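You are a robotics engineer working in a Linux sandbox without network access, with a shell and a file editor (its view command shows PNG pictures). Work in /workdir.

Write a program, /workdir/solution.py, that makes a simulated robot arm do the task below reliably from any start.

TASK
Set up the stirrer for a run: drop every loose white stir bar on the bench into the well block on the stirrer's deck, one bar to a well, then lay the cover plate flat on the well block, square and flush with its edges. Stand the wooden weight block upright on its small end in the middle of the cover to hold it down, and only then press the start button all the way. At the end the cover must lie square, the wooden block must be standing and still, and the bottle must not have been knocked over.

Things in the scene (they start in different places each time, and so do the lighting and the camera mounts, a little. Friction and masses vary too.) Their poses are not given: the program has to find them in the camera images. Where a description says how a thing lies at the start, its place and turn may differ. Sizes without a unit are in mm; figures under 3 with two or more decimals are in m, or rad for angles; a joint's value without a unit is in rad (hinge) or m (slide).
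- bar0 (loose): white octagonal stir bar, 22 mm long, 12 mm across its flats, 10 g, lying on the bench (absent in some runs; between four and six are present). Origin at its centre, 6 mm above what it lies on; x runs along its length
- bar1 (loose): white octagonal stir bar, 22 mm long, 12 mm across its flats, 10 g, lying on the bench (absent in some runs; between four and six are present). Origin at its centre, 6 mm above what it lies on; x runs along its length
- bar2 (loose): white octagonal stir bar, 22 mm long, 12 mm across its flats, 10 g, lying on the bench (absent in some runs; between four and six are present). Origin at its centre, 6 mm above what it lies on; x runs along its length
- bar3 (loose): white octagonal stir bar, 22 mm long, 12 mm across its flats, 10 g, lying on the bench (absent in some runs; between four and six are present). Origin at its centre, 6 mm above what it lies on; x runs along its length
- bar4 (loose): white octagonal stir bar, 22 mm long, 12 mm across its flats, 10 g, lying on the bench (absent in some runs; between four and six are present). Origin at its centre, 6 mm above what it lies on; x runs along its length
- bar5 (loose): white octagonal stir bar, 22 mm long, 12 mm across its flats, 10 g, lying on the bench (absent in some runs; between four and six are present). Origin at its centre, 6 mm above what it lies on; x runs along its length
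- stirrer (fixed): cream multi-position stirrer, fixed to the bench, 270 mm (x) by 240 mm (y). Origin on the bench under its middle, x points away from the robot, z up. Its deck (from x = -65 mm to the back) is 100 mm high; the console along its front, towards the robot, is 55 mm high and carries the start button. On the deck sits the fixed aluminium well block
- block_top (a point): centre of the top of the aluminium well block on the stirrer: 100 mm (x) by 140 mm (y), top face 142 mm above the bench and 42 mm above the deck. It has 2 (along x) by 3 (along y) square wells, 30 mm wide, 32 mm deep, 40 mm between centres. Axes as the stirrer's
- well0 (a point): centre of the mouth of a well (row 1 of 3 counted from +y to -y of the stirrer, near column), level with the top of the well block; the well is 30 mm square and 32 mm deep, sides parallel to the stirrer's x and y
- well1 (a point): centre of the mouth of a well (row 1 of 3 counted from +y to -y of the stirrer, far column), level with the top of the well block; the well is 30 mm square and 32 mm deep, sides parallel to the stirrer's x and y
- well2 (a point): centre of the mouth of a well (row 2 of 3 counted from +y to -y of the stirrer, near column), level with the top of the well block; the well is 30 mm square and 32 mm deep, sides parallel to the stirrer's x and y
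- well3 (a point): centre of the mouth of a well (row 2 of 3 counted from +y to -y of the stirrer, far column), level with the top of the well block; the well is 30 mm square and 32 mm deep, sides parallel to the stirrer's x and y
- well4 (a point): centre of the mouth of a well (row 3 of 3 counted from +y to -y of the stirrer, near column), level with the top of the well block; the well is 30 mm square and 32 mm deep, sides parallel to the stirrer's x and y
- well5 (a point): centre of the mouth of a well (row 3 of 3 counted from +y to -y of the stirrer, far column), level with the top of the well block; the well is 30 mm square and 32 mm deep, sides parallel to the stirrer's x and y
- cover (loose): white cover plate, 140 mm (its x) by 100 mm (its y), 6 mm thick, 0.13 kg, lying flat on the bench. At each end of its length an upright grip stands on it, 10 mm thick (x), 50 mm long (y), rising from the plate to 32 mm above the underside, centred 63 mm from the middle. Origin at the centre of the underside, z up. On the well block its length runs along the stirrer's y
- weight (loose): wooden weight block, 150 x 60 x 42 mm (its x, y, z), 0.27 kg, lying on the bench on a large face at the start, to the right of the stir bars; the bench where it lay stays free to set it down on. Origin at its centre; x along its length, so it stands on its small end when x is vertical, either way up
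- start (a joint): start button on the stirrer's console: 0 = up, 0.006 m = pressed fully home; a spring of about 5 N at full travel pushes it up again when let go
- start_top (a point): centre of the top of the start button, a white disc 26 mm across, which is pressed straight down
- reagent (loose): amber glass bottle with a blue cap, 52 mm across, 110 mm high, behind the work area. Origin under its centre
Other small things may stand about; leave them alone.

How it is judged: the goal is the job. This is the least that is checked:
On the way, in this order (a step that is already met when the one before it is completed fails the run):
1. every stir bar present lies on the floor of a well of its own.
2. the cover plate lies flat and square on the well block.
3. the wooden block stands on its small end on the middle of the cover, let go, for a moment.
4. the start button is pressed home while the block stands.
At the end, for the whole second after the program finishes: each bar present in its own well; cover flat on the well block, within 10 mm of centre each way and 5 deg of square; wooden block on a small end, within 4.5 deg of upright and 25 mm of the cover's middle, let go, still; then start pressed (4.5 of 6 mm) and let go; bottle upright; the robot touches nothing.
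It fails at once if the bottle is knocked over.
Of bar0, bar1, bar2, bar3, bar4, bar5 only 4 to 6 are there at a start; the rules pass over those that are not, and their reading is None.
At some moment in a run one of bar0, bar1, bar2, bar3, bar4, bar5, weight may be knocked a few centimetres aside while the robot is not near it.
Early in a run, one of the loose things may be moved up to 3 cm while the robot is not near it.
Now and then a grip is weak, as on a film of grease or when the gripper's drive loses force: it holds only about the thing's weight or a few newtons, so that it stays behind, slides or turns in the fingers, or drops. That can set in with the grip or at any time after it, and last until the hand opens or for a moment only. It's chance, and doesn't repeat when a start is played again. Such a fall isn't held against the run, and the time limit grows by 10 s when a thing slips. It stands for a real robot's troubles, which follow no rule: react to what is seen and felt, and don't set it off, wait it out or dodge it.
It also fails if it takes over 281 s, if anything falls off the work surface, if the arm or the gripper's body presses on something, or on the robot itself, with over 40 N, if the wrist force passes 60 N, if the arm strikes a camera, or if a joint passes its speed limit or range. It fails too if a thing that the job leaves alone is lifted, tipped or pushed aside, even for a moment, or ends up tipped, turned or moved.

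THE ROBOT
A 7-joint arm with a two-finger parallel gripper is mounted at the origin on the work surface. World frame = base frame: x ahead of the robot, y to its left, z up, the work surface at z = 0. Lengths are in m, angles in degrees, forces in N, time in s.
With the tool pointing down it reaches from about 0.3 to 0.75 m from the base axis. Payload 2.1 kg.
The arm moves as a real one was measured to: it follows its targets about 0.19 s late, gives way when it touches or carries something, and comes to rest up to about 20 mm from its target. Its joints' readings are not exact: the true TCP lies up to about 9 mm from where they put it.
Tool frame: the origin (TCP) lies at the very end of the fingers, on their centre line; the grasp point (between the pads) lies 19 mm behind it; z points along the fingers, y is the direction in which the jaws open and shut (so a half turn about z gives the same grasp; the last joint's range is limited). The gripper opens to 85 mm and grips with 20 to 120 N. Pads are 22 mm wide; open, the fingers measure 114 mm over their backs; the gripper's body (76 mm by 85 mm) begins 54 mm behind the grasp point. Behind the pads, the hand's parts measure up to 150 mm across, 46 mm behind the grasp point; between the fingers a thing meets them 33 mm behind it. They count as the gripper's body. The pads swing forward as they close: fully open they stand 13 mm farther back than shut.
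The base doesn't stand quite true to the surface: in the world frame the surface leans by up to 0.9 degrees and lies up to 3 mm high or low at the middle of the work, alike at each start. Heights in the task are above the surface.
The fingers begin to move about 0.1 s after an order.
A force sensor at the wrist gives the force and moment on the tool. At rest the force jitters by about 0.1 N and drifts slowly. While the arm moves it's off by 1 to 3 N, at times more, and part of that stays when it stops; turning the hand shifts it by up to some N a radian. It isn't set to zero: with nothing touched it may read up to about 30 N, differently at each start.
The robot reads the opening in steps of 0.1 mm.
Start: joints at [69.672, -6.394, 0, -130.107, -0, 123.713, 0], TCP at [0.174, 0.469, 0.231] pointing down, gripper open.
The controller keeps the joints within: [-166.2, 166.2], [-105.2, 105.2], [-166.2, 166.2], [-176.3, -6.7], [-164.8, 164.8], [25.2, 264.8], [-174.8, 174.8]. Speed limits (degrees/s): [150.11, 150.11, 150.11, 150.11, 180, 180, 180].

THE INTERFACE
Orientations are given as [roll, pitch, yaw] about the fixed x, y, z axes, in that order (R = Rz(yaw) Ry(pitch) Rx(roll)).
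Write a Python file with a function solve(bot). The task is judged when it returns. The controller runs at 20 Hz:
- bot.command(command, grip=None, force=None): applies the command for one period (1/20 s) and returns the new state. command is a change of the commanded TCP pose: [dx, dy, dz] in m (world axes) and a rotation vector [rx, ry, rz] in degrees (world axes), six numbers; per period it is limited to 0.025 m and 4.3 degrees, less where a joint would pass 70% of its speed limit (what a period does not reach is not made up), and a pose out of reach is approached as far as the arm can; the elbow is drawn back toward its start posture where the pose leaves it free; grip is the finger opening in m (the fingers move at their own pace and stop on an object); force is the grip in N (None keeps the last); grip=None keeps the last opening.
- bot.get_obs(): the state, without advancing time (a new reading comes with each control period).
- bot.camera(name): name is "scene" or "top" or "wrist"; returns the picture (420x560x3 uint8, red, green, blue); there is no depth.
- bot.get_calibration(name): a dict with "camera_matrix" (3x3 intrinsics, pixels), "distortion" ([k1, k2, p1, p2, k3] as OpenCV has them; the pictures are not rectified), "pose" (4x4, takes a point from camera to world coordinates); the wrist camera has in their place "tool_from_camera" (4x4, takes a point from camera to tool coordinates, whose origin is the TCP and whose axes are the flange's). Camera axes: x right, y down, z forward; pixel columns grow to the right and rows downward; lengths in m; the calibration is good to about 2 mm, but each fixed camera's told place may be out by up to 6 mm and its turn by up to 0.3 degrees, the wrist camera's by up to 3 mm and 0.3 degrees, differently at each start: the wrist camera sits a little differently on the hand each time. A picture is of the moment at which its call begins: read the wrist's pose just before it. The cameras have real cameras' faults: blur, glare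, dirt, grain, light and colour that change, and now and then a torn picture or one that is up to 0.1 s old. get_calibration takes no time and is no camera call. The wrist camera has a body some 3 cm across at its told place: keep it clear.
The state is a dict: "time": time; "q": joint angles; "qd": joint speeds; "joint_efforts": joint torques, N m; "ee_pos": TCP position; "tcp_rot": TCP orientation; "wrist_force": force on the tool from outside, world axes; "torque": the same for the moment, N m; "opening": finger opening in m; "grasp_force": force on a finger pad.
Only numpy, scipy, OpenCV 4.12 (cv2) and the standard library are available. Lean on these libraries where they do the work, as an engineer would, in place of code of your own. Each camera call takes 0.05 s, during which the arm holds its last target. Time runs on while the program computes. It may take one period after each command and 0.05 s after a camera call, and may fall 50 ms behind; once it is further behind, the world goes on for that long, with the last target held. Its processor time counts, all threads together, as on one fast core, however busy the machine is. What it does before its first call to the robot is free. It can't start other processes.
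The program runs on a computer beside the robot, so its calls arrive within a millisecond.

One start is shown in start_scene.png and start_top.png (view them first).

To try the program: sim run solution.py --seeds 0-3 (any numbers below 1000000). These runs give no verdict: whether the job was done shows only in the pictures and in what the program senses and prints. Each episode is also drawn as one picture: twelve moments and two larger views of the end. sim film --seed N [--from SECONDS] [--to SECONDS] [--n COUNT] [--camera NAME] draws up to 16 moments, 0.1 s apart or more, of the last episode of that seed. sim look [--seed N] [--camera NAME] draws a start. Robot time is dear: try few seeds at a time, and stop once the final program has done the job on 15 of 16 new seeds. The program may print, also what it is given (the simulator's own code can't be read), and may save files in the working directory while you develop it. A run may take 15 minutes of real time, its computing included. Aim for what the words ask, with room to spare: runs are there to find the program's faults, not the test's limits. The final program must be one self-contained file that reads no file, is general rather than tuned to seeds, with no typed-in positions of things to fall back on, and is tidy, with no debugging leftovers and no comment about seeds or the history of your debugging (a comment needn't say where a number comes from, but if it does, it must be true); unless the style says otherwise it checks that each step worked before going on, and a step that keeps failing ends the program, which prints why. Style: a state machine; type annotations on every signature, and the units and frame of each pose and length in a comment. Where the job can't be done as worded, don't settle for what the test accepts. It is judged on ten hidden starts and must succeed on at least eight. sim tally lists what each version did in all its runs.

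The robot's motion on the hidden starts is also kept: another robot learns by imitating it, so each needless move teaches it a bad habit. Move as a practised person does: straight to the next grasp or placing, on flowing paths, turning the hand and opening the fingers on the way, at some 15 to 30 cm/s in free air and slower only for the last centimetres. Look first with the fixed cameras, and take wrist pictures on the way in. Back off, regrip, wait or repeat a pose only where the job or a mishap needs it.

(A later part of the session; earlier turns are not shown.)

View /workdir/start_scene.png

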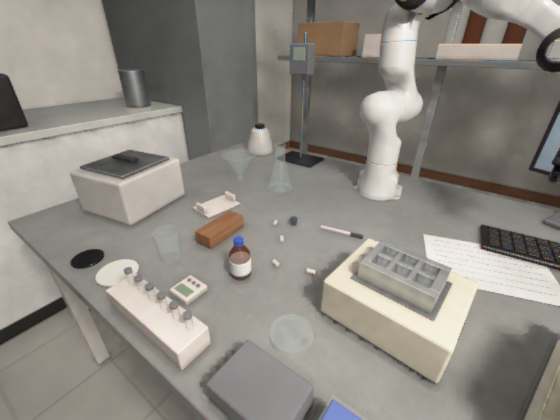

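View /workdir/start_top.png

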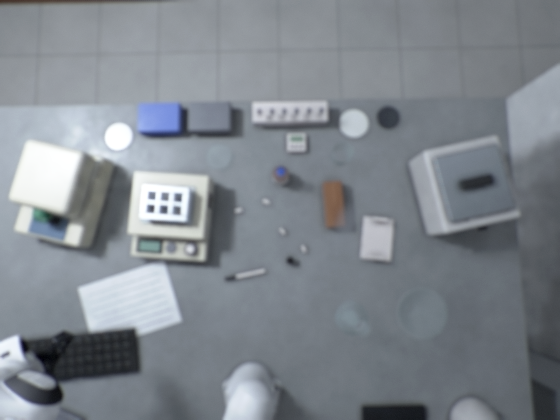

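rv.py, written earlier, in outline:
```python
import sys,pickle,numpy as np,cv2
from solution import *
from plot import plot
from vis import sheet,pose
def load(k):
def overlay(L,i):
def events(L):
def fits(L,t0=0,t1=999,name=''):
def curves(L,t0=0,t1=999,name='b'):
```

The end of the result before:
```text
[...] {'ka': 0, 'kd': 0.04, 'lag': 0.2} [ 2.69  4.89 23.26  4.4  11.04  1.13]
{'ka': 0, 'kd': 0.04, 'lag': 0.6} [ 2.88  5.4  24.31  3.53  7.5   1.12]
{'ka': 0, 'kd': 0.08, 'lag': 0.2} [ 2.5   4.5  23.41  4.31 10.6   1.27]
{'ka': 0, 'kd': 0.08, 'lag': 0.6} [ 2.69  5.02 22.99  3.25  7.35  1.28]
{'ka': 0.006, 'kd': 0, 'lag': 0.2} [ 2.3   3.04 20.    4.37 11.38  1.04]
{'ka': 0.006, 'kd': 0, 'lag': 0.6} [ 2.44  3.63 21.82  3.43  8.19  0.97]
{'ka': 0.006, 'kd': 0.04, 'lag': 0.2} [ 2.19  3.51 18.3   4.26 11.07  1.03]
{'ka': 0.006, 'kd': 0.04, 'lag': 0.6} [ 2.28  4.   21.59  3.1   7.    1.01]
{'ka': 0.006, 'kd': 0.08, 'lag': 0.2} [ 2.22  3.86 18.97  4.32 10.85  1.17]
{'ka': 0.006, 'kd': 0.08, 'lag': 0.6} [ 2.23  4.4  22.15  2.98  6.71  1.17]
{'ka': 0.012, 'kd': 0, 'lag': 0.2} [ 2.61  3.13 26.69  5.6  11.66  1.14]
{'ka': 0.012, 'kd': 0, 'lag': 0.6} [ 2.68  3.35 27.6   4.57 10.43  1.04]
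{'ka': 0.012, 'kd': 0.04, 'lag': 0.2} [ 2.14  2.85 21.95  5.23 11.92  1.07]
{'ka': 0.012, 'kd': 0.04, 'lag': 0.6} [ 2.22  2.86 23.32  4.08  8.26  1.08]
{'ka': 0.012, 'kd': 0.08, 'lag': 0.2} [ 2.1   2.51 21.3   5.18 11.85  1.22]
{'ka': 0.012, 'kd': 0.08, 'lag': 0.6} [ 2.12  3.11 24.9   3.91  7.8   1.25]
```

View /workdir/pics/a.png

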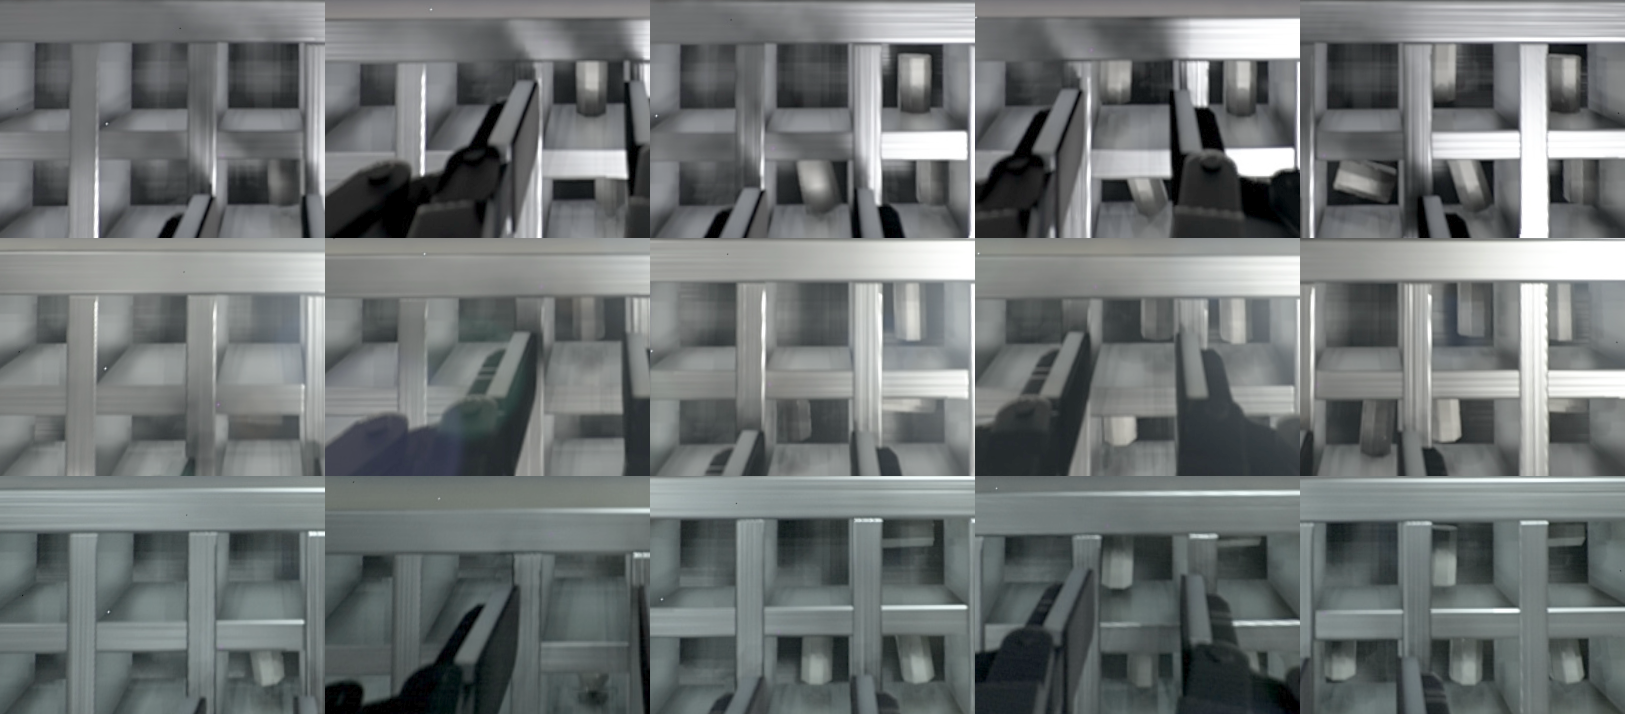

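```bash
cd /workdir; python3 tune2.py "[dict(dict(ka=.008,kd=.05,lag=.5),**d) for d in [{},dict(kp=0),dict(kp=.15),dict(kp=.6),dict(ki=1),dict(ki=3.5),dict(eps=.004),dict(eps=.008),dict(tv=.4),dict(tv=.05),dict(ks=.5),dict(ks=.25,tv=.1),dict(kd=.1,ka=.009),dict(kd=.15,ka=.009),dict(lag=.8),dict(kp=0,eps=.004,ki=1.5)]]"
cat > w2.py <<'E'
from rv import *
ims=[]
for k in (42401,41098,39959):
    L=load(k);out=[]
    for i,(n,o,im,c,s) in enumerate(L['pics']):
        if n=='wrist' and c=='drop_bar':
            after=L['pics'][i-1][0]=='scene'
            if not after: w=o['opening']
            if not after and L['pics'][i+1][0]=='wrist': continue
            v=View(im,L['cal'][n],s['mount']).without(finger_parts(w),1)
            g=frame(s['held'][:3,3],90*(w>.017),0,180)
            T,q=fit([v],'light',BAR.outline_and_ends,g,(.006,0,0,0,0,0),(.002,.0003,.0005,0,0,0));out.append('%s %.1f %.2f'%('A' if after else 'b',(T-g)[0,3]*1000,q))
            im=np.uint8((im/255)**.7*255);E=BAR.outline_and_ends(relative(T,v.camera[:3,3]));E=E[v.shows(apply(T,E[:,:3]))]
            big=cv2.resize(im[220:340,190:310],None,fx=1.6,fy=1.6)
            for u in v.project(apply(T,E[:,:3])): cv2.circle(big,np.int32((u-[190,220])*1.6),0,(255,0,0))
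            ims.append(big)
    print(out)
sheet(ims,10)
E
python3 w2.py
```

View /workdir/pics/a.png

```text
{'ka': 0.008, 'kd': 0.05, 'lag': 0.5} [ 2.15  3.27 21.21  3.37  8.    1.05]
{'ka': 0.008, 'kd': 0.05, 'lag': 0.5, 'kp': 0} [ 2.25  3.79 18.51  3.88  8.31  1.04]
{'ka': 0.008, 'kd': 0.05, 'lag': 0.5, 'kp': 0.15} [ 2.19  3.56 19.59  3.58  8.15  1.04]
{'ka': 0.008, 'kd': 0.05, 'lag': 0.5, 'kp': 0.6} [ 2.04  2.85 26.57  3.13  7.71  1.06]
{'ka': 0.008, 'kd': 0.05, 'lag': 0.5, 'ki': 1} [ 1.99  3.17 19.64  3.49  8.6   1.05]
{'ka': 0.008, 'kd': 0.05, 'lag': 0.5, 'ki': 3.5} [ 2.33  3.27 23.66  3.3   7.32  1.05]
{'ka': 0.008, 'kd': 0.05, 'lag': 0.5, 'eps': 0.004} [ 2.35  3.46 18.69  3.37  7.91  0.91]
{'ka': 0.008, 'kd': 0.05, 'lag': 0.5, 'eps': 0.008} [ 2.36  3.51 14.96  3.49  7.73  0.8 ]
{'ka': 0.008, 'kd': 0.05, 'lag': 0.5, 'tv': 0.4} [ 2.11  3.54 17.66  3.39  7.86  1.16]
{'ka': 0.008, 'kd': 0.05, 'lag': 0.5, 'tv': 0.05} [ 2.35  3.24 23.48  3.48  8.13  1.02]
{'ka': 0.008, 'kd': 0.05, 'lag': 0.5, 'ks': 0.5} [ 2.28  3.59 16.15  3.37  7.83  1.  ]
{'ka': 0.008, 'kd': 0.05, 'lag': 0.5, 'ks': 0.25, 'tv': 0.1} [ 2.29  3.64 12.22  3.49  7.76  0.92]
{'ka': 0.009, 'kd': 0.1, 'lag': 0.5} [ 2.14  3.79 23.44  3.49  7.84  1.31]
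{'ka': 0.009, 'kd': 0.15, 'lag': 0.5} [ 2.25  4.23 24.24  3.61  7.65  1.75]
{'ka': 0.008, 'kd': 0.05, 'lag': 0.8} [ 2.25  3.68 23.16  3.45  8.95  1.05]
{'ka': 0.008, 'kd': 0.05, 'lag': 0.5, 'kp': 0, 'eps': 0.004, 'ki': 1.5} [ 2.33  4.   15.57  4.03  8.74  0.93]
['b 0.6 0.71', 'A 7.3 0.70', 'b -6.2 0.95', 'A 3.0 0.67', 'b 5.7 0.92', 'A -3.4 0.50', 'b -0.0 0.83', 'A 3.2 0.64', 'b 0.3 0.82', 'A 1.6 0.50']
['b -4.7 0.47', 'A -1.9 1.00', 'b 2.6 0.71', 'A 1.4 0.67', 'b -0.2 0.70', 'A 6.1 0.54', 'b 3.8 0.59', 'A 2.7 0.48', 'b -1.3 0.82', 'A 2.5 0.46']
['b 1.8 0.88', 'A 4.3 0.29', 'b -0.1 0.79', 'A -1.3 0.93', 'b 0.5 0.88', 'A -4.2 0.62', 'b -0.0 0.89', 'A 2.6 0.69', 'b 0.3 0.96', 'A -3.5 0.83']
```

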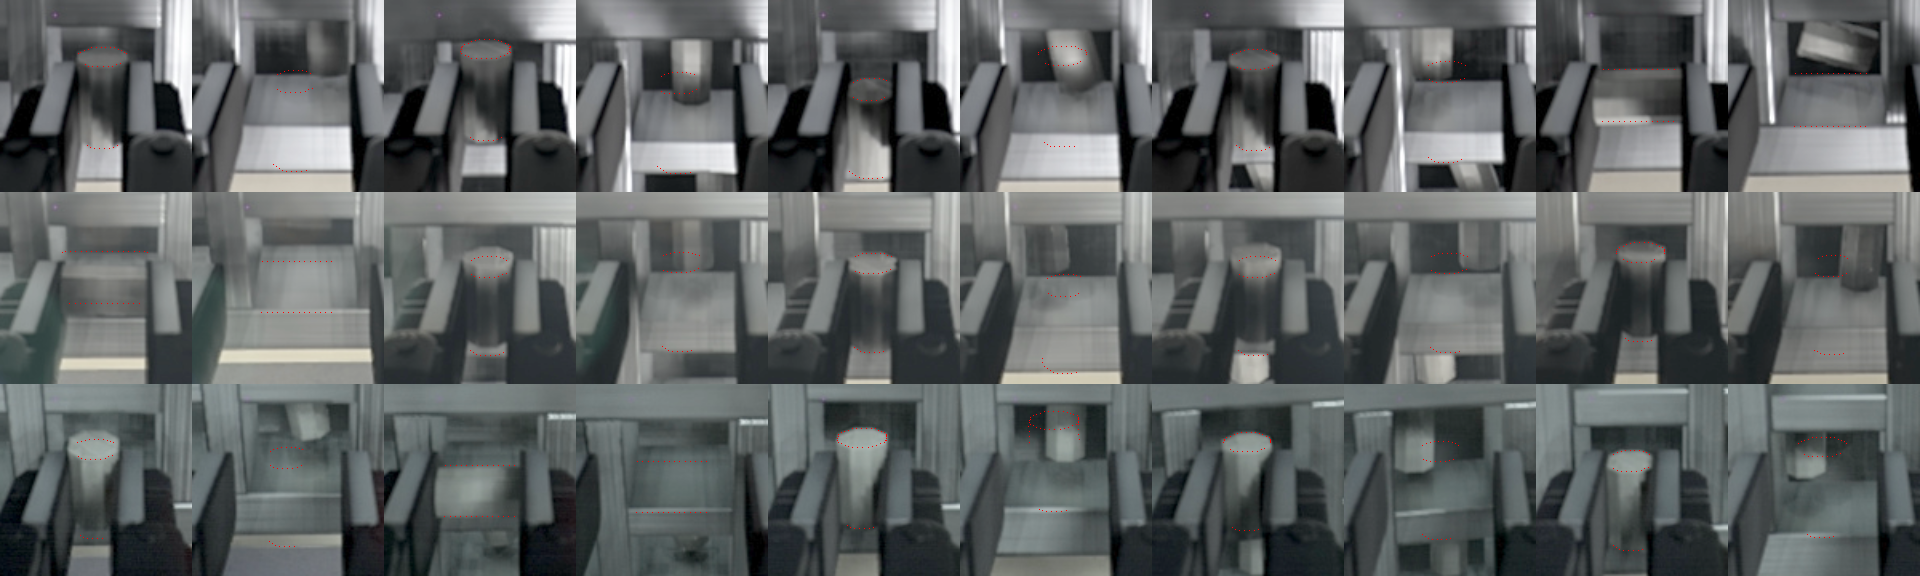

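```bash
cd /workdir; cat > w3.py <<'E'
from rv import *
ims=[]
def ends(eye):
    E=BAR.outline_and_ends(eye);E[:,6]=0;return E
def both(eye): return np.vstack([ends(eye),BAR.outline(eye)])
for k in (42401,41098,39959):
    L=load(k);F={f[0]:f for f in L['fits'] if f[1]=='outline_and_ends'};r1=[];r2=[]
    for i,(n,o,im,c,s) in enumerate(L['pics']):
        if n=='wrist' and c=='pick_bar' and o['ee_pos'][2]<.03 and i in F:
            f=F[i];tool=f[3][0]@np.linalg.inv(s['mount']);v=View(im,L['cal'][n],s['mount']).without(finger_parts(o['opening']),3).placed(f[3][0]);res=[]
            big=cv2.resize(np.uint8((im/255)**.7*255)[200:330,190:320],None,fx=1.45,fy=1.45)
            for m,col in((BAR.outline_and_ends,(255,0,0)),(ends,(0,255,0)),(both,(0,0,255))):
                T,q=fit([v],'light',m,f[4],level(.007,8),level(.002,5));res.append('%.1f/%.2f'%(relative(tool,T[:3,3])[0]*1000,q))
                if m is not both:
                  for u in v.project(apply(T,m(relative(T,v.camera[:3,3]))[:,:3])): cv2.circle(big,np.int32((u-[190,200])*1.45),0,col)
            print(k,i,'z %.0f'%(o['ee_pos'][2]*1000),'guess %.1f'%(relative(tool,f[4][:3,3])[0]*1000),'used %.1f'%(relative(tool,f[5][:3,3])[0]*1000),res);ims.append(big)
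sheet(ims,10)
E
python3 w3.py
```

View /workdir/pics/a.png

```text
42401 12 z 22 guess 0.7 used -4.9 ['-4.9/0.76', '-5.4/0.96', '-4.8/0.84']
42401 13 z -1 guess -0.2 used -3.5 ['-3.5/0.88', '-3.8/0.99', '-3.5/0.92']
42401 21 z 22 guess 0.6 used -6.4 ['-6.4/0.70', '-6.7/0.99', '-6.3/0.81']
42401 22 z -1 guess -0.2 used 1.2 ['-4.1/0.78', '-3.8/1.00', '-3.8/0.88']
42401 30 z 27 guess -0.2 used -5.6 ['6.6/0.91', '6.5/0.99', '6.7/0.94']
42401 31 z -1 guess 0.3 used 4.1 ['6.0/0.92', '5.9/1.00', '6.0/0.94']
42401 43 z 27 guess 2.3 used 0.6 ['0.6/0.85', '0.5/0.95', '0.7/0.90']
42401 44 z -2 guess -0.8 used -2.1 ['-2.1/0.82', '-2.1/0.94', '-2.2/0.91']
42401 54 z 23 guess 2.1 used -2.5 ['-2.5/0.89', '-2.8/0.99', '-2.5/0.93']
42401 55 z -2 guess -1.1 used -4.0 ['-4.0/1.00', '-3.9/1.00', '-4.0/1.00']
41098 12 z 28 guess -3.9 used -3.2 ['-3.2/0.95', '-3.3/0.98', '-3.3/0.96']
41098 13 z 1 guess -0.7 used -2.6 ['-2.6/1.00', '-2.6/1.00', '-2.6/1.00']
41098 25 z 25 guess 1.9 used -2.3 ['-2.3/0.99', '-2.3/0.99', '-2.2/0.99']
41098 26 z -1 guess 0.1 used -2.2 ['-2.2/0.99', '-2.2/0.99', '-2.2/0.99']
41098 36 z 28 guess 2.7 used 4.2 ['4.2/0.93', '4.1/1.00', '4.2/0.97']
41098 37 z -0 guess -0.1 used -0.4 ['-0.5/0.93', '-0.5/0.94', '-0.4/0.96']
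41098 45 z 23 guess 1.3 used -3.9 ['-3.9/0.96', '-3.9/0.99', '-3.8/0.97']
41098 46 z -0 guess -0.5 used -3.5 ['-3.4/0.99', '-3.5/0.99', '-3.4/0.99']
41098 55 z 24 guess 2.8 used 2.9 ['2.9/0.95', '2.7/0.97', '3.0/0.96']
41098 56 z -0 guess -0.8 used -2.4 ['-2.3/0.95', '-2.3/0.96', '-2.2/0.97']
39959 13 z 1 guess -0.3 used -2.9 ['-2.9/1.00', '-2.9/1.00', '-2.9/1.00']
39959 23 z -0 guess -0.4 used -0.2 ['-0.2/0.84', '-5.4/1.00', '-0.2/0.96']
39959 33 z 22 guess 0.4 used -6.3 ['-6.3/0.97', '-6.3/0.96', '-6.3/0.98']
39959 34 z 1 guess -1.7 used -5.3 ['-5.4/0.99', '-5.4/0.99', '-5.3/0.99']
39959 44 z 28 guess 3.6 used 1.3 ['1.3/0.97', '1.3/0.97', '1.4/0.99']
39959 45 z 3 guess -0.3 used -2.1 ['-2.1/0.99', '-2.1/0.97', '-2.1/0.99']
39959 55 z 26 guess -1.2 used 2.9 ['3.0/0.88', '2.7/0.91', '2.9/0.91']
39959 56 z -2 guess 0.5 used 1.1 ['1.2/0.95', '1.2/0.99', '1.2/0.97']
```

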